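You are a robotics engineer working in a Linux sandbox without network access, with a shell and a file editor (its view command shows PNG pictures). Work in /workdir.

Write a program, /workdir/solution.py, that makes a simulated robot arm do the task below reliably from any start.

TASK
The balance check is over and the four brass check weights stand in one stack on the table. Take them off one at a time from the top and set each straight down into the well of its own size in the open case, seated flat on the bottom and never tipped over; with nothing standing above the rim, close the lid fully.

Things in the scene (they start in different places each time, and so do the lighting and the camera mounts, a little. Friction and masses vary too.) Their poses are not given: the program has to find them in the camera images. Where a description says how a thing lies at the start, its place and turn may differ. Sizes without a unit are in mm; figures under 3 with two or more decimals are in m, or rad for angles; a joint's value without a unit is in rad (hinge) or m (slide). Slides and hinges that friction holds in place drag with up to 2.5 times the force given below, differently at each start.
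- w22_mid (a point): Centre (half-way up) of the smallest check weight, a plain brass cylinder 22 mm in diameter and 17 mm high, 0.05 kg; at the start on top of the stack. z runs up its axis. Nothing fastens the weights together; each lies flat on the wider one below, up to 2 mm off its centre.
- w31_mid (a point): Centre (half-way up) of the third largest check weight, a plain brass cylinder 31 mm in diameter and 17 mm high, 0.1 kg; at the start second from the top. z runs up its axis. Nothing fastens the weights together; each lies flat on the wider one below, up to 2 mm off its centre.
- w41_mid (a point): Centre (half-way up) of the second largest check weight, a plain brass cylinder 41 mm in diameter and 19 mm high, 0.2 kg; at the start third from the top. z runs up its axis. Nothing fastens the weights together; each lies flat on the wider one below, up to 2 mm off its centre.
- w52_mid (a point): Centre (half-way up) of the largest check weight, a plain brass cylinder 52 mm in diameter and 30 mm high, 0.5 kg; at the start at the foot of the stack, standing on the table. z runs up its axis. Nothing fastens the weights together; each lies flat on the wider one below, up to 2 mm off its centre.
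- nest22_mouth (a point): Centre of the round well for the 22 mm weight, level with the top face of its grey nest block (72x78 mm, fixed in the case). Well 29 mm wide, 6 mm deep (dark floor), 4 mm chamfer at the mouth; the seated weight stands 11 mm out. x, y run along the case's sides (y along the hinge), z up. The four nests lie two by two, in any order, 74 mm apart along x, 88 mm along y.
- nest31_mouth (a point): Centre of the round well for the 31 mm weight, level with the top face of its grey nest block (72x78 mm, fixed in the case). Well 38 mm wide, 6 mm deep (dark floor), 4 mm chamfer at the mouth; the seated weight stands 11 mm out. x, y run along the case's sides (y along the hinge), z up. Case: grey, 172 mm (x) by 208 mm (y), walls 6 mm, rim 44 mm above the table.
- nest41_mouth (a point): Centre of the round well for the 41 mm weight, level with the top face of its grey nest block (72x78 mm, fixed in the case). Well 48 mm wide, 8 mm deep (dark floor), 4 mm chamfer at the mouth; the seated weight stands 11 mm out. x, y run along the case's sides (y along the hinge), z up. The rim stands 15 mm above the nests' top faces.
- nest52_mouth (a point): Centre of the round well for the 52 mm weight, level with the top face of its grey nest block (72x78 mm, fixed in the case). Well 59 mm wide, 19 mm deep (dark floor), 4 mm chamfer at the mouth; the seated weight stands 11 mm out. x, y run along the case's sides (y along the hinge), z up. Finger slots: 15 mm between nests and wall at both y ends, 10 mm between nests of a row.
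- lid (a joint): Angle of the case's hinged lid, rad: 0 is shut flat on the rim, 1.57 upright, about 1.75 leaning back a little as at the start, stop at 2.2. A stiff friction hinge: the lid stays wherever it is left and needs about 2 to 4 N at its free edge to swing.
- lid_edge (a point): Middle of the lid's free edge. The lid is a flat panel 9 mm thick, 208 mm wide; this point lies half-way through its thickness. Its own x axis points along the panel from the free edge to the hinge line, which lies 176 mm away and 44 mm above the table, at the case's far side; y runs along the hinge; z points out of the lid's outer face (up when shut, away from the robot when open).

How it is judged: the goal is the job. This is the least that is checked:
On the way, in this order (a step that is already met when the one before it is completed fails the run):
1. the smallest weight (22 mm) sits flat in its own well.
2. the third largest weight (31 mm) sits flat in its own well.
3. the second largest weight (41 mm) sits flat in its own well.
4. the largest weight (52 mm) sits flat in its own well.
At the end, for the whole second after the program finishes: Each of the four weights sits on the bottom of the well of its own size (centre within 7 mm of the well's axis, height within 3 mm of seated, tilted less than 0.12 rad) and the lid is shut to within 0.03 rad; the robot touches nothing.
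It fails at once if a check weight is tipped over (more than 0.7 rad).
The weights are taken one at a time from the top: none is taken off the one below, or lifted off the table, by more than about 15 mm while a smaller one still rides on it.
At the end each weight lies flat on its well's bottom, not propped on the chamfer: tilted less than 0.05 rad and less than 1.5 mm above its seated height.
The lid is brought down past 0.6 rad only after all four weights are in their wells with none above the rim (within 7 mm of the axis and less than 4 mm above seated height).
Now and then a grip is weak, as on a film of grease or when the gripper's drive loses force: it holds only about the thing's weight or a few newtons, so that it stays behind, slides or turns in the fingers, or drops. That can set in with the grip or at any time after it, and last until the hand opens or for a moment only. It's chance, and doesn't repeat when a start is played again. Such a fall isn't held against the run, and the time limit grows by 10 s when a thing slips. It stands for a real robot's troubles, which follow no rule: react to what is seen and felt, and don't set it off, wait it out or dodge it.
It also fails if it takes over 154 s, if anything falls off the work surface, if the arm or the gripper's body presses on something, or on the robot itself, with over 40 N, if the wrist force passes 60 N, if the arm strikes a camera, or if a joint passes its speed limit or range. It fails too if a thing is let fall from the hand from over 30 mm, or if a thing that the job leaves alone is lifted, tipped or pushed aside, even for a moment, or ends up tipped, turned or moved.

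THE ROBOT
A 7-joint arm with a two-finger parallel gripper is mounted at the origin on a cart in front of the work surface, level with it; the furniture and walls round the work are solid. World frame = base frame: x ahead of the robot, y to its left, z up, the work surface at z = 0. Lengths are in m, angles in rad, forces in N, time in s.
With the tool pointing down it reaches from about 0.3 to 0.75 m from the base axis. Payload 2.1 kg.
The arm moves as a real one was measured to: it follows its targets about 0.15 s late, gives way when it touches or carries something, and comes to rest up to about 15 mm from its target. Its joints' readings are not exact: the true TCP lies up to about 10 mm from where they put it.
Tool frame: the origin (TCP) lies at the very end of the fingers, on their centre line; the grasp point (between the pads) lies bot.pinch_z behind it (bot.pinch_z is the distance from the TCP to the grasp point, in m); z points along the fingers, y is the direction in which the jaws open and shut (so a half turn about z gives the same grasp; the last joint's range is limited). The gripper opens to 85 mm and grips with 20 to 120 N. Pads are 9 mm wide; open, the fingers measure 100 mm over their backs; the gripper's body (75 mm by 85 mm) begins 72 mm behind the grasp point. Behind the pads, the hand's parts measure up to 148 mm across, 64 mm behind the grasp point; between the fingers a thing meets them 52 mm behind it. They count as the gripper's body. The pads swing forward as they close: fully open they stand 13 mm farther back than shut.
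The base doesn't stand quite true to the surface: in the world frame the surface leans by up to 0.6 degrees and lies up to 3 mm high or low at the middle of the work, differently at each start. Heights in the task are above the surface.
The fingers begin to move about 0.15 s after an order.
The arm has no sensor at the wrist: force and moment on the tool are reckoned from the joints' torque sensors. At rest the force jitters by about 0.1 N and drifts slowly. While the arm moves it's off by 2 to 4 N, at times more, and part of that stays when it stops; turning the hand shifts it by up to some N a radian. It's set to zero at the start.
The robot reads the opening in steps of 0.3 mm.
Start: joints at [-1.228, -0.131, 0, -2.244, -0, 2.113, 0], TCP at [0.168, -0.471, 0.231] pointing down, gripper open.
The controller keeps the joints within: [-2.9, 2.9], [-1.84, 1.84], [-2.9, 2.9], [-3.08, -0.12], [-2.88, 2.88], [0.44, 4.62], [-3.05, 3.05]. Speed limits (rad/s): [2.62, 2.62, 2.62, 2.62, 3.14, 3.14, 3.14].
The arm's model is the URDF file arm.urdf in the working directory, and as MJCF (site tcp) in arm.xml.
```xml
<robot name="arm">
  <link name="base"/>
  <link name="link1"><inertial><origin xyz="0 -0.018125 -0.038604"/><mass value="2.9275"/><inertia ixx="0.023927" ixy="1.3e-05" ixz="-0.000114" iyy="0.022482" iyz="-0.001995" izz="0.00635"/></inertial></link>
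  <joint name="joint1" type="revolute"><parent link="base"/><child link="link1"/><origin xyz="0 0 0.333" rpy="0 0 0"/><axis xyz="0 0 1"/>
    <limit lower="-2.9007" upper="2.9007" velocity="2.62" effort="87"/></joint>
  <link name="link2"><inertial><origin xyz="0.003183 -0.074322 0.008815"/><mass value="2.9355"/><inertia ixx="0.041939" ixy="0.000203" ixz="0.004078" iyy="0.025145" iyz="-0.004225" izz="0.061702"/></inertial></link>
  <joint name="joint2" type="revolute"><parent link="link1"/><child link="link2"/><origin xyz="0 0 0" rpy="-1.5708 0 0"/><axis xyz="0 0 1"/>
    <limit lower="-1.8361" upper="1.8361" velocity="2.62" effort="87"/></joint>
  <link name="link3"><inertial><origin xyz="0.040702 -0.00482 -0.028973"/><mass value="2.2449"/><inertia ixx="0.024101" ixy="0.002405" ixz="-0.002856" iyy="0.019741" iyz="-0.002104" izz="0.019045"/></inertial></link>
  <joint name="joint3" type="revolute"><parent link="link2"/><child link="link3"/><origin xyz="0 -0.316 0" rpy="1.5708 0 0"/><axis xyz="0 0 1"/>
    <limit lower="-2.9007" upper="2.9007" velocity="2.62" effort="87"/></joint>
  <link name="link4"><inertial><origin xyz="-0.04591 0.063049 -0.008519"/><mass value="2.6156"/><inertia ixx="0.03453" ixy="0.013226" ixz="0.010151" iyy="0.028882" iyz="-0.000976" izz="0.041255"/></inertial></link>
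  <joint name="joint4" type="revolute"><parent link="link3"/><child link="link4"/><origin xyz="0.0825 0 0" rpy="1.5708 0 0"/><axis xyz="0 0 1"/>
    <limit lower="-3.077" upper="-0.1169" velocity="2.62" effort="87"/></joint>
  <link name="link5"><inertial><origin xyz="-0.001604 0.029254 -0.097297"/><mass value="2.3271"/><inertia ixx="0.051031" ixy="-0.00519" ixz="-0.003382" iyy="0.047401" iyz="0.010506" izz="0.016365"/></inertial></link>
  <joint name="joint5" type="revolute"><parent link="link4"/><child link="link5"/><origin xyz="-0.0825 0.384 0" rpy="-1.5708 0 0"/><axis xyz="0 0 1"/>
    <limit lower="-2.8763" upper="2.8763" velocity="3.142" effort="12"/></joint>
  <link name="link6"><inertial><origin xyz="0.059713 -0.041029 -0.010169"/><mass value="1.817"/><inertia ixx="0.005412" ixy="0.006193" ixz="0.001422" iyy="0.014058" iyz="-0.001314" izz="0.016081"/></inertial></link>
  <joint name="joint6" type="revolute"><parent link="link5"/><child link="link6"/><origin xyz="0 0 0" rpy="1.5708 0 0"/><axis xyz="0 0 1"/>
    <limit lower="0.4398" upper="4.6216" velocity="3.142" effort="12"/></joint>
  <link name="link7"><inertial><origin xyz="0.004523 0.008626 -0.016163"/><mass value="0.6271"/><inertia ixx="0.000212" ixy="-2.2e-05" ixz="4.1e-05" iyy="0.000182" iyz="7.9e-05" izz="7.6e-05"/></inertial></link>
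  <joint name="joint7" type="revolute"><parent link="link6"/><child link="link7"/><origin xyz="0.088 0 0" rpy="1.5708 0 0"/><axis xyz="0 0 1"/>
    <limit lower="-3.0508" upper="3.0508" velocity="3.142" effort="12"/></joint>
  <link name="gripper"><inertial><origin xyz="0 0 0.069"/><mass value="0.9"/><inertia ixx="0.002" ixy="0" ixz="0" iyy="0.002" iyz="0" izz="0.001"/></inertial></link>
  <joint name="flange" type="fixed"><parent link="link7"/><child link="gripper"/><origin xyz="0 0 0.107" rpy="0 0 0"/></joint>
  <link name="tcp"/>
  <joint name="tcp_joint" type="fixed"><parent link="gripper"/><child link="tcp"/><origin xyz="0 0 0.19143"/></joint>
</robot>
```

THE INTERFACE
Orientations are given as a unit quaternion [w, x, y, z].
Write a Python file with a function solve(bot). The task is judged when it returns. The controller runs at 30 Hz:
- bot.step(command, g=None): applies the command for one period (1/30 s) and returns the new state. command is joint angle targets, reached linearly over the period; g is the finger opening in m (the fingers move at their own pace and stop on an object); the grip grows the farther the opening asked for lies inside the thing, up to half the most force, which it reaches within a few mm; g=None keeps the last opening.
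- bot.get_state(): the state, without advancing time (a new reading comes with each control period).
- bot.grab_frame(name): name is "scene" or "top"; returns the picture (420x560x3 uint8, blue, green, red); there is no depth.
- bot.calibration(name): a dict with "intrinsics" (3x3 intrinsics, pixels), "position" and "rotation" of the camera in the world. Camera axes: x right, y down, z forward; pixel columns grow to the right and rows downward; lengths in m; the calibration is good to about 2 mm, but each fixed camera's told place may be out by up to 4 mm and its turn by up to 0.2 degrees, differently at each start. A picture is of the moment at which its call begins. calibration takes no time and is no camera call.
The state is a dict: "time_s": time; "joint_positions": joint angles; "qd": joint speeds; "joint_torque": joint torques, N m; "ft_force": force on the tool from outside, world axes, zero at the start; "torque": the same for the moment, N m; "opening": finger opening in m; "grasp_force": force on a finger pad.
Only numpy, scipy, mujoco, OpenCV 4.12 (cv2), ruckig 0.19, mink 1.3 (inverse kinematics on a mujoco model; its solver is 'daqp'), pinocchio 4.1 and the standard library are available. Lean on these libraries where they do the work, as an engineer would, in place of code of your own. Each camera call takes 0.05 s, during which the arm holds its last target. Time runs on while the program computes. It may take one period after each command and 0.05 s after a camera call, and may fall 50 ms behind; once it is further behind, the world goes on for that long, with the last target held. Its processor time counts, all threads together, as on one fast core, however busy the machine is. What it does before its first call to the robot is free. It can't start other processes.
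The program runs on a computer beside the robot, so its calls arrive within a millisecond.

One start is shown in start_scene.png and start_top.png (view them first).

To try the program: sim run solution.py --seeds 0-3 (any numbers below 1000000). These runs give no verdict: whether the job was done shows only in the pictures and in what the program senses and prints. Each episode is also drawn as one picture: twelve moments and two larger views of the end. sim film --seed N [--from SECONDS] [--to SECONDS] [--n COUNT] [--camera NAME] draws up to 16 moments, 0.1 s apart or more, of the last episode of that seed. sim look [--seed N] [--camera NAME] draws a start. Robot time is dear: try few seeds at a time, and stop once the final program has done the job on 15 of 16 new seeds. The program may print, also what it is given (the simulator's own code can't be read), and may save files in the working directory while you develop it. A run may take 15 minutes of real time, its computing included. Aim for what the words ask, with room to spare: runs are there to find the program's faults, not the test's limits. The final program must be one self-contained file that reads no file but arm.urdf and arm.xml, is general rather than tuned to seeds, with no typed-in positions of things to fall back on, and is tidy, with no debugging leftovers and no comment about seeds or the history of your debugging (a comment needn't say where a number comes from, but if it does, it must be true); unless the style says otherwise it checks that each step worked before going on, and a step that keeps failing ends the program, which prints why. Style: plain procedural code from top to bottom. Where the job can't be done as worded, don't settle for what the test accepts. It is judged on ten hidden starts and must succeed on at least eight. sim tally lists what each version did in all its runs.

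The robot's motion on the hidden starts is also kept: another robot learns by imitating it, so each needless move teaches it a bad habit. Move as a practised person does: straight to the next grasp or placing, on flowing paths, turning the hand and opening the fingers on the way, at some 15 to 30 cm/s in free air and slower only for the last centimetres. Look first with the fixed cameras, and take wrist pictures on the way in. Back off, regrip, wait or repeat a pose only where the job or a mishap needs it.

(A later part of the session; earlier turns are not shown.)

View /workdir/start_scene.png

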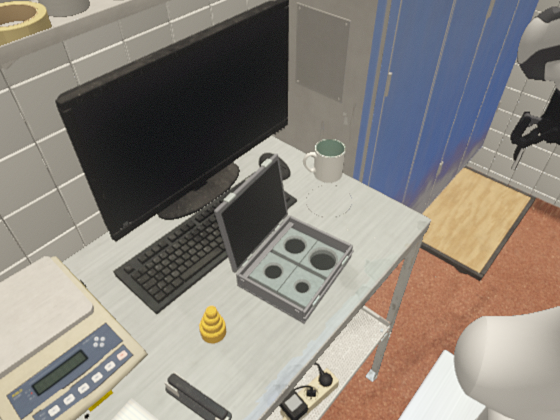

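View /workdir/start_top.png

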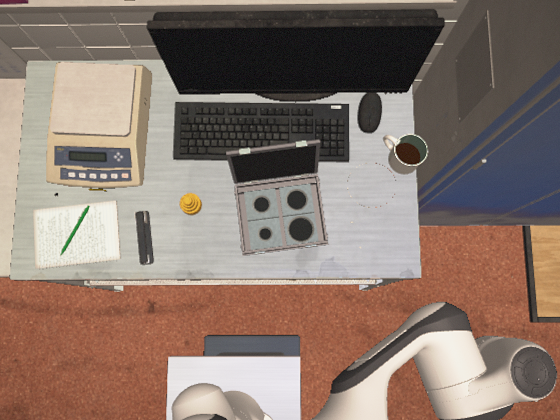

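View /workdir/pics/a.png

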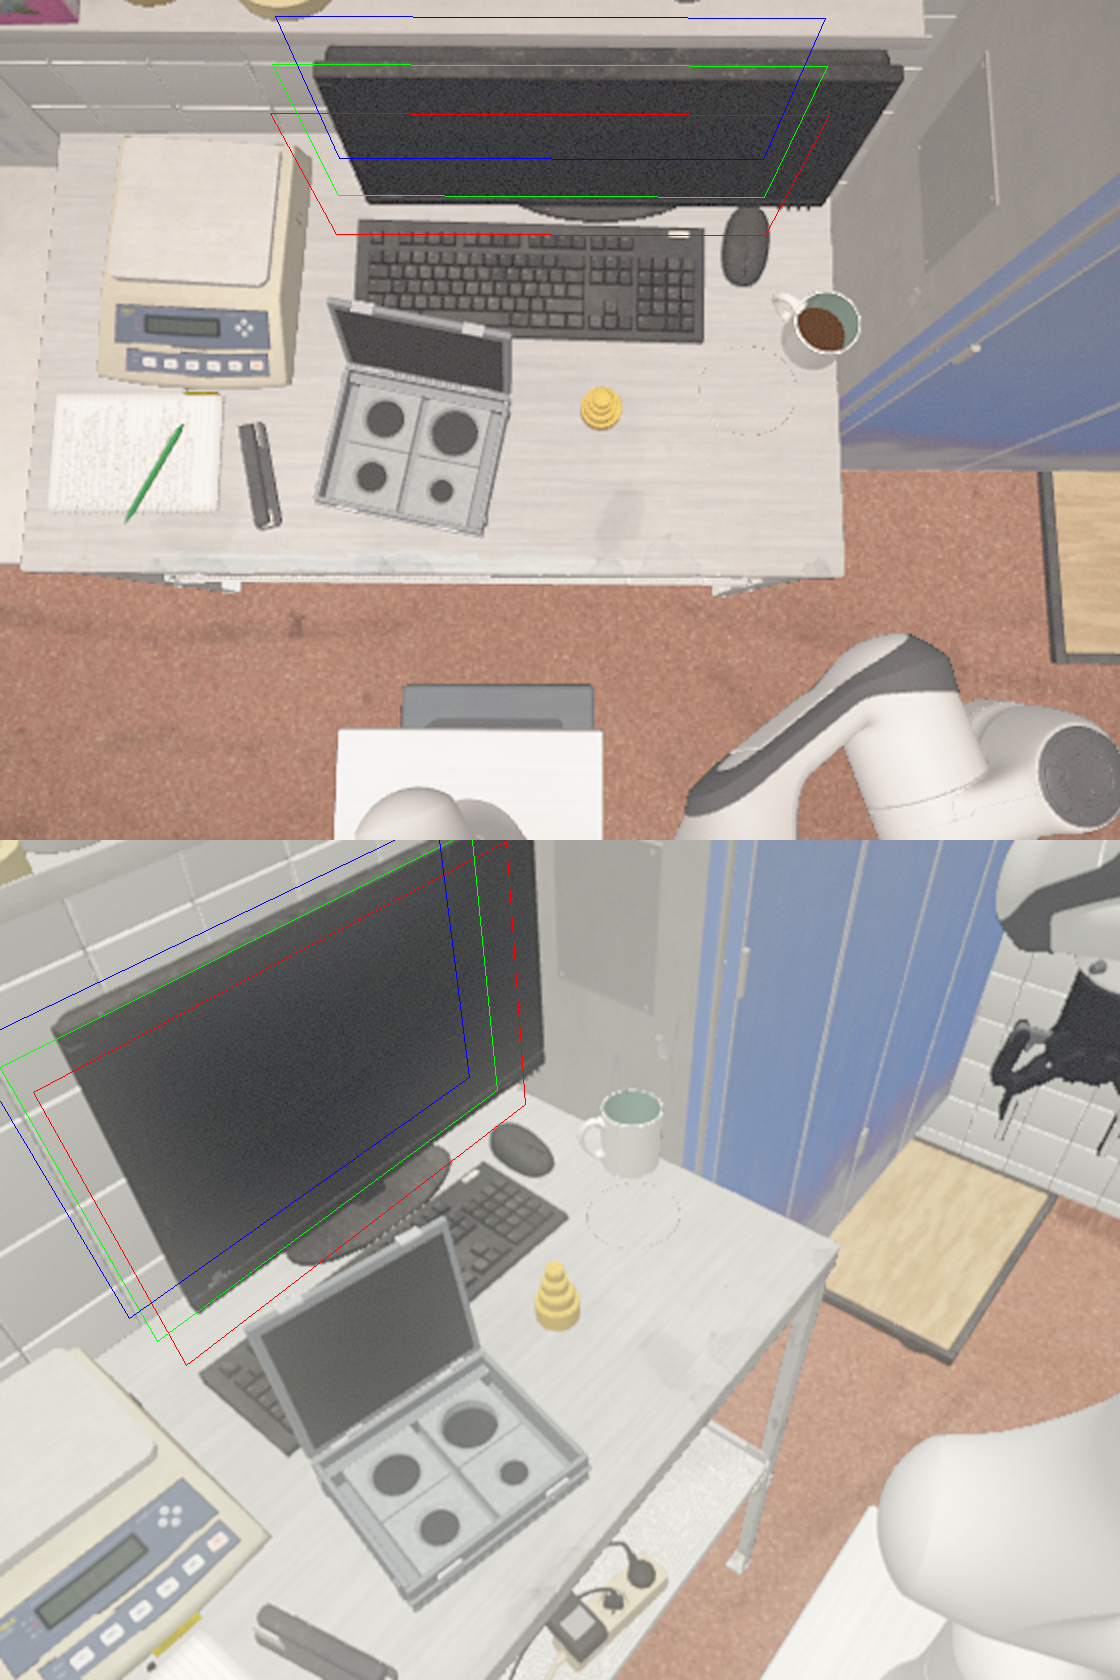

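```bash
cd /workdir; cat > solution.py <<'E'
"""Put the four check weights from their stack into the case and shut the lid.

The fixed cameras locate the stack and the wells.  On the way to the stack they
also watch the wrist cap and the fingertips, and a Kalman filter ties cameras,
joint readings and table together.  Grips and seatings are checked by feel and
by sight; a weight that gets away is looked for and picked up again.

A pose is (x, y, z, tilt about x, tilt about y, yaw) of the TCP.  Weights are
numbered 0 to 3 from the smallest.  Units are m, rad, N and s.
"""
import itertools
from types import SimpleNamespace

import cv2
import mink
import mujoco
import numpy as np
import ruckig
from scipy.interpolate import CubicSpline
from scipy.optimize import least_squares
from scipy.spatial.transform import Rotation

# The weights and the case.  Case frame: origin on the table under its middle, x toward the hinge.
DIAMETER = np.array([0.022, 0.031, 0.041, 0.052])
HEIGHT = np.array([0.017, 0.017, 0.019, 0.030])
MASS = np.array([0.05, 0.1, 0.2, 0.5])
STACK_LEVEL = np.cumsum(HEIGHT[::-1])[::-1] - HEIGHT / 2
WELL_DIAMETER = np.array([0.029, 0.038, 0.048, 0.059])
WELL_DEPTH = np.array([0.006, 0.006, 0.008, 0.019])
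NEST_PITCH = np.array([0.074, 0.088])
NEST_HALF = np.array([0.036, 0.039])
CASE_HALF = np.array([0.086, 0.104])
NEST_TOP, CHAMFER, RIM, WALL = 0.029, 0.004, 0.044, 0.006
HINGE = np.array([0.088, 0.0, RIM])
LID_LENGTH, LID_THICKNESS, LINING_END = 0.176, 0.009, 0.166

# The arm behaves as a delayed joint and flange impedance with dry friction and some sag.
DT = 1 / 30
DELAY = 0.103
PICTURE_TIME = 0.05
JOINT_STIFFNESS = np.diag([40.0, 30, 50, 25, 35, 25, 10])
JOINT_DAMPING = np.diag([4.5, 7, 4.1, 5, 3.2, 2, 1])
FLANGE_STIFFNESS = np.diag([730.0] * 3 + [13.5] * 3)
FLANGE_DAMPING = np.diag([36.0] * 3 + [1.7] * 3)
JOINT_FRICTION = np.array([0.85, 1.0, 0.71, 0.87, 0.73, 0.86, 0.44])
JOINT_BIAS = np.array([0, -1.2, 0, 0.3, 0, 0, 0])
JOINT_SAG = np.array([0, 1.2, 1.2, 1.8, 0, 0, 0]) * 1e-4

# The dark round cap on link 6, in that link's frame.
CAP_CENTRE = np.array([0.088, 0.0735, 0.001])
CAP_RADIUS, CAP_TILT = 0.0335, -0.176
# Pad, blade and rib of a finger from the inside out: whether it is dark, and its
# cross-sections as (distance from the tip, half width, inner face, outer face).
FINGER_PARTS = [
    (True, np.array([(0, 4.5, 0, 0.5), (37, 4.5, 0, 0.5)]) / 1000),
    (False, np.array([(0, 2, 0.5, 5.7), (28, 7.5, 0.5, 7.8), (60, 7.5, 0.5, 7.8)]) / 1000),
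    (True, np.array([(25, 7.8, 7.8, 11.4), (60, 7.8, 7.8, 12)]) / 1000),
]

# Unknowns of the calibration and their prior spread.
PRIOR = {
    "top": [0.0025] * 3 + [0.002] * 3,
    "scene": [0.0025] * 3 + [0.002] * 3,
    "joints": [0.003] * 7,
    "table": [0.002, 0.005, 0.005],
    "case": [0.02, 0.02, 0.1],
    "stack": [0.02] * 8,
    "edge_bias": [1.0, 1.0],
}
SPREAD = np.concatenate(list(PRIOR.values()))
SPLITS = np.cumsum([len(spread) for spread in PRIOR.values()])[:-1]

GRIP_DEPTH = 0.0085
TRAVEL_SPEED = 0.25
TRIES = 4
CAMERAS = ("top", "scene")
UP = np.array([0.0, 0.0, 1.0])
ANGLES = np.linspace(0, 2 * np.pi, 32, endpoint=False)
CIRCLE = np.c_[np.cos(ANGLES), np.sin(ANGLES), 0 * ANGLES]
LINEAR_LIGHT = ((np.arange(256) / 255) ** 2.2).astype(np.float32)
MODEL = mujoco.MjModel.from_xml_path("arm.xml")
DATA = mujoco.MjData(MODEL)


# ---------------------------------------------------------------- geometry

def turn(rotvec):
    return cv2.Rodrigues(np.array(rotvec, float))[0]


def tilted(tilt):
    return turn([tilt[0], tilt[1], 0])


def tool_rotation(pose):
    return tilted(pose[3:5]) @ turn(pose[5] * UP) @ np.diag([1.0, -1.0, -1.0])


def tool_frame(q):
    DATA.qpos[:] = q
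    mujoco.mj_kinematics(MODEL, DATA)
    return DATA.site_xpos[0].copy(), DATA.site_xmat[0].reshape(3, 3).copy()


def gravity_torque(q):
    DATA.qpos[:] = q
    mujoco.mj_forward(MODEL, DATA)
    return DATA.qfrc_bias.copy()


def true_joints(site, q):
    return q + site.joint_offset - JOINT_SAG * gravity_torque(q)


def tip_setback(opening):
    """How far the fingers' linkage holds their tips behind the TCP."""
    return 0.0565 - np.sqrt(0.0568**2 - (opening / 2 - 0.0055) ** 2)


def at_height(pose, z):
    return np.r_[pose[:2], z, pose[3:]]


def in_world(site, case_points):
    return site.case_origin + case_points @ site.case_axes.T


def hand_over_case(site, case_point):
    return np.r_[in_world(site, case_point), 0, 0, site.case_yaw]


def seat(site, i):
    """Centre of weight i when it sits in its well."""
    return in_world(site, np.r_[site.wells[i], NEST_TOP - WELL_DEPTH[i] + HEIGHT[i] / 2])


def lid_point(angle, along, out=0.0, across=0.0):
    """Case-frame point `along` the lid from the hinge and `out` from its inner face."""
    c, s = np.cos(angle), np.sin(angle)
    return HINGE + np.stack(np.broadcast_arrays(out * s - along * c, across, out * c + along * s), axis=-1)


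def weight_rims(i, weight):
    """Points round both edges of weight i, which lies at (x, y, z, tilt about x, tilt about y)."""
    rim, half = CIRCLE * DIAMETER[i] / 2, UP * HEIGHT[i] / 2
    return weight[:3] + np.r_[rim + half, rim - half] @ tilted(weight[3:]).T


# ---------------------------------------------------------------- pictures

def project(cam, points):
    rays = (points - cam.position) @ cam.axes @ cam.K.T
    return rays[..., :2] / rays[..., 2:]


def on_plane(cam, pixel, z):
    ray = cam.axes @ np.linalg.solve(cam.K, np.r_[pixel, 1.0])
    return cam.position + ray * (z - cam.position[2]) / ray[2]


def sample(image, pixels):
    pixels = np.asarray(pixels, np.float32)
    return cv2.remap(image, pixels[..., 0], pixels[..., 1], cv2.INTER_LINEAR, borderMode=cv2.BORDER_REPLICATE)


def grey(image):
    return cv2.GaussianBlur(cv2.cvtColor(image, cv2.COLOR_BGR2GRAY).astype(np.float32), (0, 0), 0.6)


def shift_grid(reach):
    return np.mgrid[-reach:reach + 1, -reach:reach + 1].reshape(2, -1).T


def outward_normals(loop):
    tangents = np.roll(loop, -1, axis=0) - np.roll(loop, 1, axis=0)
    normals = tangents[:, ::-1] * [1, -1] / (np.linalg.norm(tangents, axis=1, keepdims=True) + 1e-9)
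    return normals * np.sign(np.sum(normals * (loop - loop.mean(axis=0))))


def find_case(image, cam):
    """Middle and yaw of the case, and the case-frame place of each well, from four dark discs."""
    shade = cv2.cvtColor(image, cv2.COLOR_BGR2GRAY)
    for level in (80, 60, 100, 45, 120):
        _, _, stats, middles = cv2.connectedComponentsWithStats((shade < level).astype(np.uint8), connectivity=4)
        discs = []
        for (_, _, w, h, area), middle in zip(stats, middles):
            if 60 < area < 650 and abs(w - h) <= 3 and 0.68 < area / (w * h) < 0.9:
                p = on_plane(cam, middle, NEST_TOP)
                depth = cam.axes[:, 2] @ (p - cam.position)
                discs.append((2 * np.sqrt(area / np.pi) * depth / cam.K[0, 0], p[0], p[1]))
        for four in map(np.array, itertools.combinations(sorted(discs), 4)):
            middle = four[:, 1:].mean(axis=0)
            wells = np.sign(four[:, 1:] - middle) * NEST_PITCH / 2
            drawn, seen = wells @ [1, 1j], (four[:, 1:] - middle) @ [1, 1j]
            yaw = np.angle(np.vdot(drawn, seen))
            if max(np.abs(drawn * np.exp(1j * yaw) - seen)) < 0.005 and max(abs(four[:, 0] - WELL_DIAMETER)) < 0.007:
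                return middle, yaw, wells
    raise RuntimeError("the four wells of the case are not to be seen")


def dark_floors(site):
    """Centres of the wells' floors as seen through their throats."""
    return in_world(site, np.c_[site.wells, NEST_TOP - (CHAMFER + WELL_DEPTH) / 2])


def disc_middle(shade, cam, centre, radius):
    """Sub-pixel middle of the dark disc expected near `centre`."""
    middle = project(cam, centre)
    spokes = project(cam, centre + radius * CIRCLE) - middle
    steps, rows = np.linspace(0.3, 1.6, 40), np.arange(len(CIRCLE))
    for _ in range(4):
        values = sample(shade, middle + spokes[:, None] * steps[:, None])
        level = 0.65 * np.median(values[:, 0]) + 0.35 * np.median(values[:, -8])
        k = np.maximum(np.argmax(values > level, axis=1), 1)
        share = np.clip((level - values[rows, k - 1]) / (values[rows, k] - values[rows, k - 1] + 1e-6), 0, 1)
        reach = steps[k - 1] + share * (steps[1] - steps[0])
        moments = cv2.moments((middle + spokes * reach[:, None]).astype(np.float32))
        middle = np.array([moments["m10"], moments["m01"]]) / moments["m00"]
    return middle


def find_lid_angle(site, shade):
    """The lid's angle, from where its dark lining ends in the top picture."""
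    angles = np.arange(1.45, 2.2, 0.005)
    points = in_world(site, lid_point(angles[:, None], LINING_END, across=np.linspace(-0.04, 0.04, 9)))
    values = np.median(sample(shade, project(site.cams["top"], points)), axis=1)
    lighter = values > values[:10].mean() + 18
    if not lighter.any():
        raise RuntimeError("the open lid is not to be seen")
    return angles[lighter.argmax()]


def brass_mask(image):
    return cv2.inRange(cv2.cvtColor(image, cv2.COLOR_BGR2HSV), (14, 85, 60), (32, 255, 255))


def blobs(mask, least_area):
    contours, _ = cv2.findContours(mask, cv2.RETR_EXTERNAL, cv2.CHAIN_APPROX_NONE)
    return [c[:, 0].astype(np.float32) for c in contours if cv2.contourArea(c) > least_area]


def fine_outline(image, contour):
    """Move the points of a brass blob's contour onto its sub-pixel edge."""
    loop = (np.roll(contour, 1, axis=0) + contour + np.roll(contour, -1, axis=0)) / 3
    normals, steps = outward_normals(loop), np.linspace(-2, 3, 21)
    colours = sample(cv2.LUT(image, LINEAR_LIGHT), loop[:, None] + normals[:, None] * steps[:, None]) * [1, 0.3, 0.3]
    colours -= colours[:, -2:].mean(axis=1, keepdims=True)
    inside = colours[:, :4].mean(axis=1, keepdims=True)
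    cover = np.clip((colours * inside).sum(axis=2) / (inside**2 + 1e-9).sum(axis=2), 0, 1)
    return loop + normals * (steps[0] + np.trapezoid(cover, steps))[:, None]


def outline_distance(cam, pixels, weights):
    """Signed distance in pixels from the outline of the weights (a dict by number) taken together."""
    rims = project(cam, np.array([weight_rims(i, weight) for i, weight in weights.items()]))
    support = (rims @ CIRCLE[:, :2].T).max(axis=1)
    return (pixels @ CIRCLE[:, :2].T - support[:, None]).max(axis=2).min(axis=0)


def find_stack(images, cams):
    """Rough place of the stack and its outline in each picture: the brass blob both cameras agree on."""
    pairs = []
    for above, aside in itertools.product(*(blobs(brass_mask(images[name]), 200) for name in CAMERAS)):
        p = on_plane(cams["top"], above.mean(axis=0), HEIGHT[3])
        gap = np.linalg.norm(project(cams["scene"], p) - aside.mean(axis=0))
        if gap < 15 and cv2.contourArea(above) < 600:
            pairs.append((gap, p[:2], (above, aside)))
    if not pairs:
        raise RuntimeError("the stack of weights is not to be seen")
    _, place, contours = min(pairs, key=lambda pair: pair[0])
    return place, {name: fine_outline(images[name], c) for name, c in zip(CAMERAS, contours)}


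def cap_rim(q):
    tool_frame(q)
    link = DATA.body("link6")
    rim = CAP_CENTRE + CAP_RADIUS * CIRCLE[:, [0, 2, 1]] @ turn(CAP_TILT * UP).T
    return link.xpos + rim @ link.xmat.reshape(3, 3).T


def see_cap(shade, cam, q, near_side_only):
    """Pixel of the wrist cap's centre, from its edge against the white housing; None if not seen."""
    rim = cap_rim(q)
    centre, pixels = rim.mean(axis=0), project(cam, rim)
    normals = outward_normals(pixels)
    if near_side_only:
        nearness = (rim - centre) @ (cam.position - centre)
        pixels, normals = (a[nearness > 0.25 * nearness.max()] for a in (pixels, normals))
    if pixels.min() < 8 or np.any(pixels.max(axis=0) > np.array(shade.shape[::-1]) - 8):
        return None
    shifts = shift_grid(10)[:, None]
    contrast = sample(shade, pixels + shifts + normals) - sample(shade, pixels + shifts - normals)
    shift = shifts[contrast.clip(-100, 100).sum(axis=1).argmax(), 0]
    steps = np.linspace(-2.5, 2.5, 21)
    values = sample(shade, (pixels + shift)[:, None] + normals[:, None] * steps[:, None])
    slopes = np.diff(values, axis=1)
    slopes = np.maximum(slopes - 0.5 * slopes.max(axis=1, keepdims=True), 0)
    edges = slopes @ (steps[1:] + steps[:-1]) / 2 / (slopes.sum(axis=1) + 1e-6)
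    clear = values.max(axis=1) - values[:, 0] > 60
    if clear.mean() < 0.6:
        return None
    rest = np.linalg.lstsq(normals[clear], edges[clear])[0]
    if np.std(normals[clear] @ rest - edges[clear]) > 0.5:
        return None
    return project(cam, centre) + shift + rest


def draw_fingers(cam, q, opening):
    """Pixels round the fingertips, with the share of each that dark and light parts cover."""
    p, axes = tool_frame(q)
    zoom, size = 8, 72
    corner = np.round(project(cam, p - 0.02 * axes[:, 2])) - size // 2
    eye_side = (cam.position - p) @ axes[:, 1]

    def fill(canvas, side, sections, colour):
        points = np.array([(x, side * (opening / 2 + y), -back - tip_setback(opening))
                           for back, half, *faces in sections for x in (-half, half) for y in faces])
        pixels = (project(cam, p + points @ axes.T) - corner + 0.5) * zoom - 0.5
        cv2.fillConvexPoly(canvas, cv2.convexHull(np.round(pixels * 16).astype(np.int32)), colour, shift=4)

    canvas, window = np.zeros((2, size * zoom, size * zoom, 3), np.uint8)
    for side in (-np.sign(eye_side), np.sign(eye_side)):
        fill(window, side, [(-0.007, 0.012, -0.005, 0.014), (0.026, 0.012, -0.005, 0.014)], 255)
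        for dark, sections in FINGER_PARTS[::1 if side * eye_side > 0 else -1]:
            fill(canvas, side, sections, (255, 0, 0) if dark else (0, 255, 0))
    cover = cv2.resize(canvas, (size, size), interpolation=cv2.INTER_AREA) / 255
    rows, columns = np.nonzero(window[zoom // 2::zoom, zoom // 2::zoom, 0])
    return corner + np.c_[columns, rows], cv2.GaussianBlur(cover, (0, 0), 0.85)[rows, columns, :2]


def see_fingers(shade, background, cam, q, opening):
    """Pixel of the TCP, by matching drawn fingers over the empty background; None if not seen."""
    pixels, cover = draw_fingers(cam, q, opening)
    if pixels.min() < 10 or np.any(pixels.max(axis=0) > np.array(shade.shape[::-1]) - 10):
        return None
    exposure = np.median(shade[::4, ::4] / (background[::4, ::4] + 1e-3))
    shift = np.zeros(2)
    for step, reach in ((1, 8), (0.25, 3), (0.06, 3)):
        shifts = shift + step * shift_grid(reach)
        seen, behind = sample(shade, pixels + shifts[:, None]), exposure * sample(background, pixels + shifts[:, None])
        own = seen - (1 - cover.sum(axis=1)) * behind
        tones = np.clip(own @ np.linalg.pinv(cover).T, [0, 100], [70, 250])
        with_fingers, without = (np.log1p((e / 25) ** 2).mean(axis=1) for e in (own - tones @ cover.T, seen - behind))
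        best = np.argmin((with_fingers + 0.1) / (without + 0.1))
        shift = shifts[best]
    if with_fingers[best] > min(0.3, without[best] / 2):
        return None
    return project(cam, tool_frame(q)[0]) + shift


# ---------------------------------------------------------------- calibration

def site_from(survey, x):
    """The layout of cameras, arm and things that the unknowns x (in units of their spread) stand for."""
    part = dict(zip(PRIOR, np.split(x * SPREAD, SPLITS)))
    cams = {name: SimpleNamespace(K=cam.K, position=cam.position + part[name][:3], axes=turn(part[name][3:]) @ cam.axes)
            for name, cam in survey.cams.items()}
    level, slope = part["table"][0], part["table"][1:]
    lean, yaw = np.array([slope[1], -slope[0]]), survey.case_yaw + part["case"][2]

    def on_table(xy):
        return np.r_[xy, level + slope @ (xy - (survey.stack + survey.case) / 2)]

    weights = {i: np.r_[on_table(survey.stack + shift) + tilted(lean)[:, 2] * STACK_LEVEL[i], lean]
               for i, shift in enumerate(part["stack"].reshape(4, 2))}
    return SimpleNamespace(cams=cams, joint_offset=part["joints"], edge_bias=dict(zip(CAMERAS, part["edge_bias"])),
                           case_origin=on_table(survey.case + part["case"][:2]), case_yaw=yaw,
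                           case_axes=tilted(lean) @ turn(yaw * UP), wells=survey.wells, weights=weights,
                           lid_angle=survey.lid_angle)


def survey_table(bot):
    """Find stack and case in both cameras and fit the unknowns to them."""
    images = {name: bot.grab_frame(name) for name in CAMERAS}
    cams = {}
    for name in CAMERAS:
        told = bot.calibration(name)
        cams[name] = SimpleNamespace(K=np.array(told["intrinsics"]), position=np.array(told["position"]),
                                     axes=Rotation.from_quat(np.roll(told["rotation"], -1)).as_matrix())
    case, case_yaw, wells = find_case(images["top"], cams["top"])
    stack, outlines = find_stack(images, cams)
    survey = SimpleNamespace(cams=cams, case=case, case_yaw=case_yaw, wells=wells, stack=stack, lid_angle=None,
                             shades={name: grey(images[name]) for name in CAMERAS}, x=np.zeros(len(SPREAD)))
    floors = dark_floors(site_from(survey, survey.x))
    # From the side, the shaded wall of the deepest well cannot be told from its floor.
    discs = {name: [disc_middle(survey.shades[name], cams[name], floors[i], WELL_DIAMETER[i] / 2) for i in range(count)]
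             for name, count in zip(CAMERAS, (4, 3))}

    def misfit(x):
        site = site_from(survey, x)
        parts = [x, np.diff([weight[:2] for weight in site.weights.values()], axis=0).ravel() / 0.001]
        for name, cam in site.cams.items():
            parts.append((project(cam, dark_floors(site)[:len(discs[name])]) - discs[name]).ravel() / 0.2)
            parts.append((outline_distance(cam, outlines[name], site.weights) - site.edge_bias[name]) / 0.7)
        return np.concatenate(parts)

    rough = least_squares(misfit, survey.x, max_nfev=3)
    fit = least_squares(misfit, rough.x, loss="soft_l1", f_scale=1.5, max_nfev=3)
    survey.x, survey.covariance = fit.x, np.linalg.inv(fit.jac.T @ fit.jac)
    survey.lid_angle = find_lid_angle(site_from(survey, fit.x), survey.shades["top"])
    survey.sightings = set()
    return survey


def kalman_update(survey, name, marker, q, pixel, noise):
    """Take in that camera `name` saw the point marker(true joints) at `pixel`.  False for an outlier."""
    sagged = q - JOINT_SAG * gravity_torque(q)

    def expected(x):
        site = site_from(survey, x)
        return project(site.cams[name], marker(sagged + site.joint_offset))

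    now = expected(survey.x)
    H = np.zeros((2, len(SPREAD)))
    for k, nudge in enumerate(0.01 * np.eye(len(SPREAD))[:SPLITS[2]]):
        H[:, k] = (expected(survey.x + nudge) - now) / 0.01
    trust = np.linalg.inv(H @ survey.covariance @ H.T + noise**2 * np.eye(2))
    if (pixel - now) @ trust @ (pixel - now) > 25:
        return False
    gain = survey.covariance @ H.T @ trust
    survey.x = survey.x + gain @ (pixel - now)
    survey.covariance = survey.covariance - gain @ H @ survey.covariance
    return True


def watch_hand(survey, name, image, state):
    """Refine the calibration with what one picture shows of the wrist cap and the fingers."""
    site, shade, q = site_from(survey, survey.x), grey(image), np.array(state["joint_positions"])
    cam, true_q = site.cams[name], true_joints(site, q)
    pixel = see_cap(shade, cam, true_q, near_side_only=name == "scene")
    if pixel is not None and kalman_update(survey, name, lambda j: cap_rim(j).mean(axis=0), q, pixel, 0.2):
        survey.sightings.add((name, "cap"))
    if name == "scene":
        pixel = see_fingers(shade, survey.shades[name], cam, true_q, state["opening"])
        if pixel is not None and kalman_update(survey, name, lambda j: tool_frame(j)[0], q, pixel, 0.4):
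            survey.sightings.add((name, "fingers"))


# ---------------------------------------------------------------- moving the arm

def start_arm(bot):
    state = bot.get_state()
    q = np.array(state["joint_positions"])
    p, axes = tool_frame(q)
    pose = np.r_[p, 0, 0, np.arctan2(axes[1, 0], axes[0, 0])]
    elbow = mink.PostureTask(MODEL, cost=[0, 0, 0.02, 0, 0, 0, 0])
    elbow.set_target(q)
    return SimpleNamespace(bot=bot, state=state, home=pose, goal=pose, strokes=[], plan=[(state["time_s"], q)],
                           config=mink.Configuration(MODEL, q), tasks=[mink.FrameTask("tcp", "site", 1.0, 1.0), elbow],
                           limits=[mink.ConfigurationLimit(MODEL)], trim=JOINT_BIAS.copy(), touching=False,
                           load=0.0, opening=state["opening"], held_up=0.0)


def solve_ik(arm, config, pose, rounds):
    target = mink.SE3.from_rotation_and_translation(mink.SO3.from_matrix(tool_rotation(pose)), pose[:3])
    arm.tasks[0].set_target(target)
    for _ in range(rounds):
        config.integrate_inplace(mink.solve_ik(config, arm.tasks, DT, "daqp", 1e-5, limits=arm.limits), DT)
    return config.q


def reading_error(arm, site, pose):
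    """By how much the true pose differs from the one the joint readings give, near `pose`."""
    q = solve_ik(arm, mink.Configuration(MODEL, arm.config.q), pose, 5)
    (p, axes), (true_p, true_axes) = tool_frame(q), tool_frame(true_joints(site, q))
    return np.r_[true_p - p, Rotation.from_matrix(true_axes @ axes.T).as_rotvec()]


def true_tcp(arm, site):
    return tool_frame(true_joints(site, arm.state["joint_positions"]))[0]


def planned_pose(arm, t):
    """Strokes add up, so one that starts before the last has ended rounds the corner between them."""
    pose = arm.goal.copy()
    for start, profile, curve in arm.strokes:
        progress = profile.at_time(np.clip(t - start, 0, profile.duration))[0][0]
        pose += curve(progress) - curve(curve.x[-1])
    return pose


def tick(arm, lead=0.0):
    """One control period: the target that makes the soft, sticky arm follow the plan."""
    now = arm.state["time_s"]
    arm.strokes = [stroke for stroke in arm.strokes if now < stroke[0] + stroke[1].duration]
    before, q, after = (solve_ik(arm, arm.config, planned_pose(arm, now + lead + k * DT), 2) for k in range(3))
    speed, acceleration = (after - before) / (2 * DT), (after - 2 * q + before) / DT**2
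    arm.plan = arm.plan[-8:] + [(now + lead + DELAY, q)]
    times, joints = zip(*arm.plan)
    due = np.array([np.interp(now, times, joint) for joint in np.transpose(joints)])
    error = due - arm.state["joint_positions"]
    arm.held_up = tool_frame(arm.state["joint_positions"])[0][2] - tool_frame(due)[0][2]

    DATA.qpos[:] = q
    mujoco.mj_forward(MODEL, DATA)
    J, torque = np.zeros((6, 7)), np.zeros(7)
    mujoco.mj_jacBody(MODEL, DATA, J[:3], J[3:], MODEL.body("gripper").id)
    mujoco.mj_mulM(MODEL, DATA, torque, acceleration)
    stiffness = JOINT_STIFFNESS + J.T @ FLANGE_STIFFNESS @ J
    if not arm.touching:
        arm.trim = np.clip(arm.trim + 2.0 * DT * stiffness @ error, -8, 8)
    torque += (JOINT_DAMPING + J.T @ FLANGE_DAMPING @ J) @ speed + arm.trim + arm.load * J[2]
    torque += JOINT_FRICTION * np.tanh((speed + 3.0 * error) / 0.012)
    arm.state = arm.bot.step(q + 0.2 * error + np.linalg.solve(stiffness, torque), arm.opening)
    if np.linalg.norm(arm.state["ft_force"]) > 40:
        raise RuntimeError("the hand ran into something")


def curve_through(poses):
    """Spline through the poses by distance travelled; a radian counts as 0.2 m."""
    steps = np.linalg.norm(np.diff(poses, axis=0) * [1, 1, 1, 0.3, 0.3, 0.2], axis=1)
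    return CubicSpline(np.r_[0, np.cumsum(steps + 1e-5)], poses)


def begin_stroke(arm, site, poses, speed):
    """Start a jerk-limited stroke through the world poses and return the time at which it ends."""
    poses = np.atleast_2d(poses)
    curve = curve_through(np.vstack([arm.goal, poses - reading_error(arm, site, poses[-1])]))
    request, profile = ruckig.InputParameter(1), ruckig.Trajectory(1)
    request.current_position, request.target_position = [0.0], [curve.x[-1]]
    request.max_velocity, request.max_acceleration, request.max_jerk = [speed], [0.8], [4.0]
    ruckig.Ruckig(1).calculate(request, profile)
    arm.strokes.append((arm.state["time_s"], profile, curve))
    arm.goal = curve(curve.x[-1])
    return arm.state["time_s"] + profile.duration


def run_until(arm, end, stop=None):
    """Follow the plan up to time `end`.  True if stop() cut that short."""
    while arm.state["time_s"] < end:
        tick(arm)
        if stop and stop():
            return True
    return False


def move(arm, site, poses, speed=TRAVEL_SPEED, blend=0.0, stop=None):
    """Make a stroke, returning `blend` seconds before its end.  True if stop() cut it short."""
    return run_until(arm, begin_stroke(arm, site, poses, speed) - blend, stop)


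def wait(arm, seconds, stop=None):
    return run_until(arm, arm.state["time_s"] + seconds, stop)


def halt(arm, z=None):
    """Drop the rest of the plan, and stay at the height z (by the joint readings) if one is given."""
    pose = planned_pose(arm, arm.state["time_s"] + 2 * DT)
    arm.goal, arm.strokes = pose if z is None else at_height(pose, z), []


def picture(arm, name):
    """A picture and the state it shows, taken without breaking off the motion."""
    tick(arm, lead=PICTURE_TIME / 2)
    state, image = arm.state, arm.bot.grab_frame(name)
    arm.state = arm.bot.get_state()
    return image, state


def press_down(arm, site, pose, speed, give, stop=None):
    """Go down toward `pose` until the hand is held up by `give`.  True if it was."""
    start = arm.held_up
    arm.touching = True
    move(arm, site, pose, speed, stop=lambda: arm.held_up > start + give or (stop and stop()))
    met = arm.held_up > start + give
    halt(arm, tool_frame(arm.state["joint_positions"])[0][2] - start - give / 2)
    return met


# ---------------------------------------------------------------- keeping clear

def lid_points(site):
    along, out, across = np.meshgrid(np.linspace(0, LID_LENGTH, 12), [0, LID_THICKNESS],
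                                     np.linspace(-CASE_HALF[1], CASE_HALF[1], 15))
    return in_world(site, lid_point(site.lid_angle, along, out, across).reshape(-1, 3))


def surface_points(site, without):
    """Points on the upper surfaces of the case and of all weights but one."""
    xy = np.stack(np.meshgrid(*(np.linspace(-half, half, 70) for half in CASE_HALF)), axis=-1).reshape(-1, 2)
    z = np.where(np.any(np.abs(xy) > CASE_HALF - WALL, axis=1), RIM, WALL)
    for i, well in enumerate(site.wells):
        beyond = np.linalg.norm(xy - well, axis=1) - WELL_DIAMETER[i] / 2
        nest = NEST_TOP - np.where(beyond < 0, WELL_DEPTH[i], np.maximum(CHAMFER - beyond, 0))
        z = np.where(np.all(np.abs(xy - well) < NEST_HALF, axis=1), nest, z)
    others = [weight_rims(i, weight) for i, weight in site.weights.items() if i != without]
    return np.vstack([in_world(site, np.c_[xy, z]), *others])


def clearance(pose, opening, points):
    """Least distance from the points to the hand, whose bulky parts include a margin; negative inside."""
    local = (points - pose[:3]) @ tool_rotation(pose)
    local = np.c_[np.abs(local[:, :2]), -local[:, 2]]
    jaw, tip = opening / 2, tip_setback(opening)
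    boxes = np.array([[(-1, jaw, tip), (0.005, jaw + 0.007, 0.06)],
                      [(-1, jaw, tip + 0.022), (0.009, jaw + 0.013, 0.06)],
                      [(-1, -1, tip + 0.042), (0.024, min(jaw + 0.045, 0.08), 0.085)],
                      [(-1, -1, 0.075), (0.026, 0.08, 0.135)],
                      [(-1, -1, 0.088), (0.044, 0.05, 0.19)],
                      [(-1, -1, 0.19), (0.055, 0.055, 0.3)]])
    return np.maximum(boxes[:, :1] - local, local - boxes[:, 1:]).max(axis=2).min()


def route(arm, site, pose):
    """Poses that lead to `pose`: straight, or in a bow toward the robot if the lid is in the way."""
    lid = lid_points(site)

    def gaps(poses):
        curve = curve_through([arm.goal, *poses])
        return [clearance(p, arm.opening, lid) for p in curve(np.linspace(0, curve.x[-1], 17))]

    straight = gaps([pose])
    needed = min(0.012, straight[0] - 0.002, straight[-1] - 0.002)
    if min(straight) >= needed:
        return [pose]
    tightest = arm.goal + (pose - arm.goal) * np.clip(np.argmin(straight) / 16, 0.25, 0.75)
    for bow in np.arange(0.015, 0.16, 0.015):
        poses = [tightest - bow * np.r_[site.case_axes[:, 0], 0, 0, 0], pose]
        if min(gaps(poses)) >= needed:
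            return poses
    raise RuntimeError("there is no clear way past the lid")


def plan_grip(site, i):
    """The plainest grip on weight i that has room: jaws along the hinge, wide open, if that will do."""
    weight, lid, surfaces = site.weights[i], lid_points(site), surface_points(site, i)
    surfaces = surfaces[np.linalg.norm(surfaces[:, :2] - weight[:2], axis=1) < 0.1]
    tilt = weight[3:] * (np.linalg.norm(weight[3:]) > 0.12)
    yaws = site.case_yaw + np.pi / 12 * np.array([0, -1, 1, -2, 2, -3, 3, -4, 4, -5, 5, -6])
    grips = []
    for share, depth, play, yaw in itertools.product((1, 0.5), (GRIP_DEPTH, 0.006), (0.02, 0.008), yaws):
        rise = HEIGHT[i] / 2 - depth - tip_setback(DIAMETER[i])
        pose = np.r_[weight[:3] + rise * tilted(share * tilt)[:, 2], share * tilt, yaw]
        grip = SimpleNamespace(pose=pose, opening=DIAMETER[i] + play, rise=rise)
        grip.room = min(clearance(pose, grip.opening, surfaces), clearance(pose, grip.opening, lid) - 0.008)
        if grip.room > 0.001:
            return grip
        grips.append(grip)
    grip = max(grips, key=lambda g: g.room)
    if grip.room < -0.008:
        raise RuntimeError(f"the fingers have no room at the {name_of(i)}")
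    return grip


def travel_height(site):
    """Lowest height at which the fingertips or a carried weight pass over everything but the lid."""
    tops = [weight_rims(i, weight)[:, 2].max() for i, weight in site.weights.items()]
    return max(site.case_origin[2] + RIM + 0.002, *tops) + 0.014


def over_grip(site, grip):
    """The pose from which the hand goes in along its own axis."""
    axis = tilted(grip.pose[3:5])[:, 2]
    return grip.pose + np.r_[axis * (travel_height(site) - grip.pose[2]) / axis[2], 0, 0, 0]


# ---------------------------------------------------------------- finding a weight again

def name_of(i):
    return f"{DIAMETER[i] * 1000:.0f} mm weight"


def stray_brass(image, cam, weights, margin):
    """Blobs of brass that lie more than `margin` pixels outside the given weights."""
    mask = brass_mask(image)
    for i, weight in weights.items():
        hull = cv2.convexHull(np.round(project(cam, weight_rims(i, weight))).astype(np.int32))
        cv2.fillConvexPoly(mask, hull, 0)
        cv2.polylines(mask, [hull], True, 0, 2 * margin)
    return blobs(mask, 5)


def fit_weight(site, i, images, guess):
    """Fit weight i to the brass outlines round `guess`.  Returns its pose and the mean misfit in pixels."""
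    others = {k: weight for k, weight in site.weights.items() if k != i}
    outlines = {}
    for name, cam in site.cams.items():
        near = [fine_outline(images[name], blob) for blob in blobs(brass_mask(images[name]), 12)
                if outline_distance(cam, blob, {i: guess}).min() < 2]
        pixels = np.vstack([np.zeros((0, 2)), *near])
        outlines[name] = pixels[outline_distance(cam, pixels, others) > 1.5]
        if len(outlines[name]) < 6:
            return guess, np.inf

    def misfit(weight):
        parts = [outline_distance(cam, outlines[name], {i: weight}) - site.edge_bias[name]
                 for name, cam in site.cams.items()]
        # A point inside the outline may only be the edge of something in front, so it counts for less.
        distances = np.concatenate(parts)
        return np.where(distances > 0, distances, 0.5 * np.tanh(2 * distances))

    fits = [least_squares(lambda w: np.r_[misfit(w), w[3:]], np.r_[guess[:3], tilt], x_scale=[0.002] * 3 + [0.2] * 2,
                          loss="soft_l1", f_scale=0.5, max_nfev=15)
            for tilt in ((0, 0), (1.5, 0), (0, 1.5), (1.1, 1.1), (1.1, -1.1))]
    best = min(fits, key=lambda fit: fit.cost).x
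    axis = tilted(best[3:])[:, 2]
    axis *= np.sign(axis[2])
    tilt = np.cross(UP, axis)[:2] / np.sinc(np.arccos(min(axis[2], 1)) / np.pi)
    return np.r_[best[:3], tilt], np.abs(misfit(best)).mean()


def locate_weight(site, i, images):
    """Where weight i lies now, or None: tried where it was last known and at all stray brass."""
    others = {k: weight for k, weight in site.weights.items() if k != i}
    guesses = [site.weights[i]]
    strays = [stray_brass(images[name], site.cams[name], others, 1) for name in CAMERAS]
    heights = site.case_origin[2] + np.arange(0, 0.09, 0.002)
    for above, aside in itertools.product(*strays):
        if cv2.contourArea(above) < 700:
            line = np.array([on_plane(site.cams["top"], above.mean(axis=0), z) for z in heights[[0, -1]]])
            line = np.linspace(*line, len(heights))
            gaps = np.linalg.norm(project(site.cams["scene"], line) - aside.mean(axis=0), axis=1)
            if gaps.min() < 7 and np.linalg.norm(line[0, :2] - site.weights[i][:2]) < 0.3:
                guesses.append(np.r_[line[gaps.argmin()], 0, 0])
    weight, error = min((fit_weight(site, i, images, guess) for guess in guesses), key=lambda fit: fit[1])
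    return weight if error < 0.5 else None


def look_for(arm, site, i):
    """Swing the arm out of the cameras' way and find weight i."""
    move(arm, site, at_height(arm.goal + reading_error(arm, site, arm.goal), travel_height(site) + 0.02), blend=0.25)
    x, y = site.weights[i][:2]
    bearing = max(np.arctan2(y, x) - 0.7, np.arctan2(arm.home[1], arm.home[0]))
    aside = np.array([0.4 * np.cos(bearing), 0.4 * np.sin(bearing), 0.18, 0, 0, (bearing + site.case_yaw) / 2])
    for pose in (aside, arm.home):
        move(arm, site, route(arm, site, pose))
        weight = locate_weight(site, i, {name: picture(arm, name)[0] for name in CAMERAS})
        if weight is not None:
            site.weights[i] = weight
            if np.linalg.norm(weight[3:]) > 0.9:
                raise RuntimeError(f"the {name_of(i)} has fallen on its side")
            return
    raise RuntimeError(f"the {name_of(i)} is not to be seen")


def lies_seated(site, i):
    offset = site.weights[i][:3] - seat(site, i)
    return np.linalg.norm(offset[:2]) < 0.0045 and offset[2] < 0.002


# ---------------------------------------------------------------- the job

def approach_stack(arm, survey):
    """Go to the stack, calibrating from pictures of the hand on the way.  Returns the final layout."""
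    site = site_from(survey, survey.x)
    grip = plan_grip(site, 0)
    arm.opening = grip.opening
    end = begin_stroke(arm, site, route(arm, site, at_height(grip.pose, travel_height(site) + 0.015)), TRAVEL_SPEED)
    wait(arm, 0.4)
    for name in itertools.cycle(CAMERAS):
        watch_hand(survey, name, *picture(arm, name))
        now = arm.state["time_s"]
        if now > end - 0.45 and len(survey.sightings) == 3:
            return site_from(survey, survey.x)
        if now > end + 1:
            raise RuntimeError("the cameras cannot make out the hand")
        wait(arm, 2.5 * DT)


def pick(arm, site, i):
    """Grip weight i where it is believed to lie.  Returns the grip, or None if the fingers miss it."""
    grip = plan_grip(site, i)
    arm.opening = grip.opening
    move(arm, site, route(arm, site, over_grip(site, grip)), blend=0.2)
    if move(arm, site, grip.pose, 0.1, stop=lambda: arm.held_up > 0.005):
        halt(arm)
        return None
    arm.opening, arm.touching = DIAMETER[i] - 0.008, True
    wait(arm, 0.8, stop=lambda: arm.state["grasp_force"] > 30)
    arm.touching = False
    if abs(arm.state["opening"] - DIAMETER[i]) > 0.003:
        let_go(arm, grip.opening)
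        return None
    return grip


def let_go(arm, opening):
    arm.opening = opening
    wait(arm, 0.6, stop=lambda: arm.state["opening"] > opening - 0.003 and arm.state["grasp_force"] < 1)
    arm.load, arm.touching = 0.0, False


def carry(arm, site, i, grip):
    """Take the gripped weight to its well and let go.  Returns "seated", "left behind" or "unsure"."""
    origin = site.weights.pop(i)
    seated = np.r_[seat(site, i) + grip.rise * UP, 0, 0, site.case_yaw]
    hang = grip.rise + HEIGHT[i] / 2
    lifted = at_height(grip.pose, max(travel_height(site) + hang, grip.pose[2] + 0.01))
    over_well = at_height(seated, site.case_origin[2] + RIM + 0.016 + hang)
    if i == 0 or origin[2] < lifted[2] - 0.04:
        over_well[2] = max(over_well[2], lifted[2] - 0.015)

    def lost():
        return arm.state["opening"] < DIAMETER[i] - 0.004

    arm.load = 9.81 * MASS[i]
    dropped = (move(arm, site, lifted, 0.2, blend=0.2, stop=lost)
               or move(arm, site, route(arm, site, over_well), blend=0.25, stop=lost)
               or move(arm, site, at_height(seated, seated[2] + WELL_DEPTH[i] + 0.003), 0.12, blend=0.2, stop=lost))
    met = not dropped and press_down(arm, site, at_height(seated, seated[2] - 0.008), 0.03, 0.0015, stop=lost)
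    tcp = true_tcp(arm, site)
    if lost():
        halt(arm)
        arm.load, arm.touching = 0.0, False
        if np.linalg.norm(tcp[:2] - grip.pose[:2]) < 0.006:
            site.weights[i] = origin
            return "left behind"
        site.weights[i] = np.r_[tcp[:2], seat(site, i)[2], 0, 0]
        return "unsure"
    let_go(arm, DIAMETER[i] + 0.008)
    site.weights[i] = np.r_[seat(site, i), 0, 0]
    move(arm, site, at_height(seated, travel_height(site)), blend=0.3)
    return "seated" if met and abs(tcp[2] - seated[2]) < 0.002 else "unsure"


def put_away(arm, site, i):
    for _ in range(TRIES):
        grip = pick(arm, site, i)
        outcome = carry(arm, site, i, grip) if grip else "missed"
        if outcome == "seated":
            return
        print(f"{name_of(i)}: {outcome}")
        if outcome != "left behind":
            look_for(arm, site, i)
            if lies_seated(site, i):
                return
    raise RuntimeError(f"the {name_of(i)} is not in its well after {TRIES} tries")


def shut_lid(arm, site):
    """Reach over the lid with shut fingers, draw it round its hinge and press it onto the rim."""
    def fingertip(angle):
        return hand_over_case(site, lid_point(angle, LID_LENGTH - 0.026, LID_THICKNESS + 0.003 * np.sin(angle)))

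    behind, shut = fingertip(site.lid_angle + 0.15), fingertip(0.0)
    edge = lid_point(site.lid_angle, LID_LENGTH)
    front = hand_over_case(site, edge + [-0.055, 0, 0.022])
    move(arm, site, route(arm, site, front), blend=0.45)
    arm.opening = 0.0
    move(arm, site, at_height(behind, front[2]), blend=0.3)
    if move(arm, site, behind, 0.15, blend=0.2, stop=lambda: arm.held_up > 0.008):
        raise RuntimeError("the fingers do not get behind the lid")
    free_trim = arm.trim
    move(arm, site, [fingertip(a) for a in np.linspace(site.lid_angle + 0.15, 0.08, 12)[1:]], 0.17, blend=0.15)
    for give in (0.006, 0.01):
        press_down(arm, site, at_height(shut, shut[2] - 0.025), 0.04, give)
        gap = true_tcp(arm, site)[2] - shut[2]
        if gap < 0.003:
            break
    arm.trim, arm.touching = free_trim, False
    move(arm, site, at_height(shut, shut[2] + 0.06))
    wait(arm, 0.15)
    if abs(gap) > 0.004:
        raise RuntimeError(f"the lid was felt {gap * 1000:+.0f} mm from shut")


def solve(bot):
    try:
        survey = survey_table(bot)
        arm = start_arm(bot)
        site = approach_stack(arm, survey)
        for i in range(4):
            put_away(arm, site, i)
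        shut_lid(arm, site)
        print("done: four weights seated, lid shut")
    except RuntimeError as reason:
        print(f"stopped: {reason}")
E
cat > devtail.py <<'E'

import pickle, time
_solve=solve; LOG=[]; FR=[]; EV=[]; CTX={}
def _wrap(n,show):
    f=globals()[n]
    def w(*a,**k):
        t=time.process_time(); r=f(*a,**k); show(a,r,time.process_time()-t); return r
    globals()[n]=w
np.set_printoptions(precision=1,suppress=True,linewidth=200)
def _t(): return round(CTX['arm'].state['time_s'],2)
_wrap('tick',lambda a,r,t:LOG.append((a[0].state,a[0].plan[-1],a[0].held_up,a[0].trim,a[0].opening)))
_wrap('start_arm',lambda a,r,t:CTX.update(arm=r))
_wrap('survey_table',lambda a,r,t:(CTX.update(survey=r),print('survey cpu %.2f'%t,'case',r.case*1e3,round(r.case_yaw,2),'stack',r.stack*1e3,'lid',round(r.lid_angle,3))))
_wrap('approach_stack',lambda a,r,t:(CTX.update(site=r,w0=dict(r.weights)),print(_t(),'kalman',''.join(EV),'joints',r.joint_offset*1e3)))
_wrap('kalman_update',lambda a,r,t:EV.append(('T' if a[1]=='top' else 'S' if a[5]<.3 else 'f')+('' if r else '!')))
_wrap('pick',lambda a,r,t:print(_t(),'pick',a[2],r and ((true_tcp(a[0],a[1])-r.pose[:3])*1e3,round(r.pose[5]-a[1].case_yaw,2),round(r.room,3)),round(a[0].state['opening']*1e3,1),round(a[0].state['grasp_force'])))
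_wrap('press_down',lambda a,r,t:print(_t(),'  press',r,(true_tcp(a[0],a[1])-a[2][:3])*1e3-[0,0,8 if a[3]<.035 else 25],a[0].state['ft_force']))
_wrap('locate_weight',lambda a,r,t:print(_t(),'  locate',a[1],None if r is None else ((r[:3]-seat(a[0],a[1]))*1e3,r[2]*1e3,r[3:]*1e3),'cpu %.2f'%t))
_wrap('route',lambda a,r,t:len(r)>1 and print('  bow'))
class Rec:
    def __init__(s,b): s.b=b
    def __getattr__(s,n): return getattr(s.b,n)
    def grab_frame(s,n):
        st=s.b.get_state(); im=s.b.grab_frame(n); FR.append((n,st,im)); return im
def solve(bot):
    bot=Rec(bot); cal={c:bot.calibration(c) for c in CAMERAS}; touch=None
    try:
        _solve(bot); arm,site=CTX['arm'],CTX['site']; print('end',_t())
        if TOUCH:
            w=CTX['w0'][3]; p=np.r_[w[:2],w[2]-.015,0,0,site.case_yaw]; move(arm,site,at_height(p,.11),blend=.2); move(arm,site,at_height(p,p[2]+.012),blend=.1)
            press_down(arm,site,at_height(p,p[2]-.008),.02,.0015); touch=arm.state; move(arm,site,at_height(p,.03))
    finally:
        pickle.dump(dict(cal=cal,log=LOG,fr=FR,touch=touch,site=CTX.get('site'),w0=CTX.get('w0')),open(f"data/r_{int(cal['top']['position'][0]*1e7)}.pkl","wb")); print('key',int(cal['top']['position'][0]*1e7))
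E
mk(){ (cat solution.py; echo "TOUCH=$1"; cat devtail.py) > dev.py; }; mk 1; sim run dev.py --seeds 0
```

```text
seed 0: stopped at 11.49 s: the program stopped with an error, or used up its computing time (11.49 s, 0.11 s of it while the program computed)
  peaks (forces smoothed over 0.04 s; joint_speed as a share of its limit): {'wrist_N': 26.53, 'joint_speed': 0.22}
  printed:
    Traceback (most recent call last):
      File "/workdir/dev.py", line 898, in solve
        w=CTX['w0'][3]; p=np.r_[w[:2],w[2]-.015,0,0,site.case_yaw]; move(arm,site,at_height(p,.11),blend=.2); move(arm,site,at_height(p,p[2]+.012),blend=.1)
                                                                                                              ~~~~^^^^^^^^^^^^^^^^^^^^^^^^^^^^^^^^^^^^^^^^^^
      File "/workdir/dev.py", line 539, in move
        return run_until(arm, begin_stroke(arm, site, poses, speed) - blend, stop)
      File "/workdir/dev.py", line 531, in run_until
        tick(arm)
        ~~~~^^^^^
      File "/workdir/dev.py", line 875, in w
        t=time.process_time(); r=f(*a,**k); show(a,r,time.process_time()-t); return r
                                 ~^^^^^^^^
      File "/workdir/dev.py", line 506, in tick
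        raise RuntimeError("the hand ran into something")
    RuntimeError: the hand ran into something
    survey cpu 0.09 case [483.4  75.6] -0.2 stack [ 542.7 -156.4] lid 1.76
    2.56 kalman TfTfTfTSfTSfT joints [-0.4  2.4 -0.2 -2.2  0.8 -1.9  0. ]
    4.09 pick 0 None 41.8 0
    22 mm weight: missed
    6.79   locate 0 None cpu 0.00
    8.29   locate 0 None cpu 0.00
    stopped: the 22 mm weight is not to be seen
    end 8.29
    key 2697423
seed 0 drawn, picture: /workdir/pics/film_17_0.png
1 run
```

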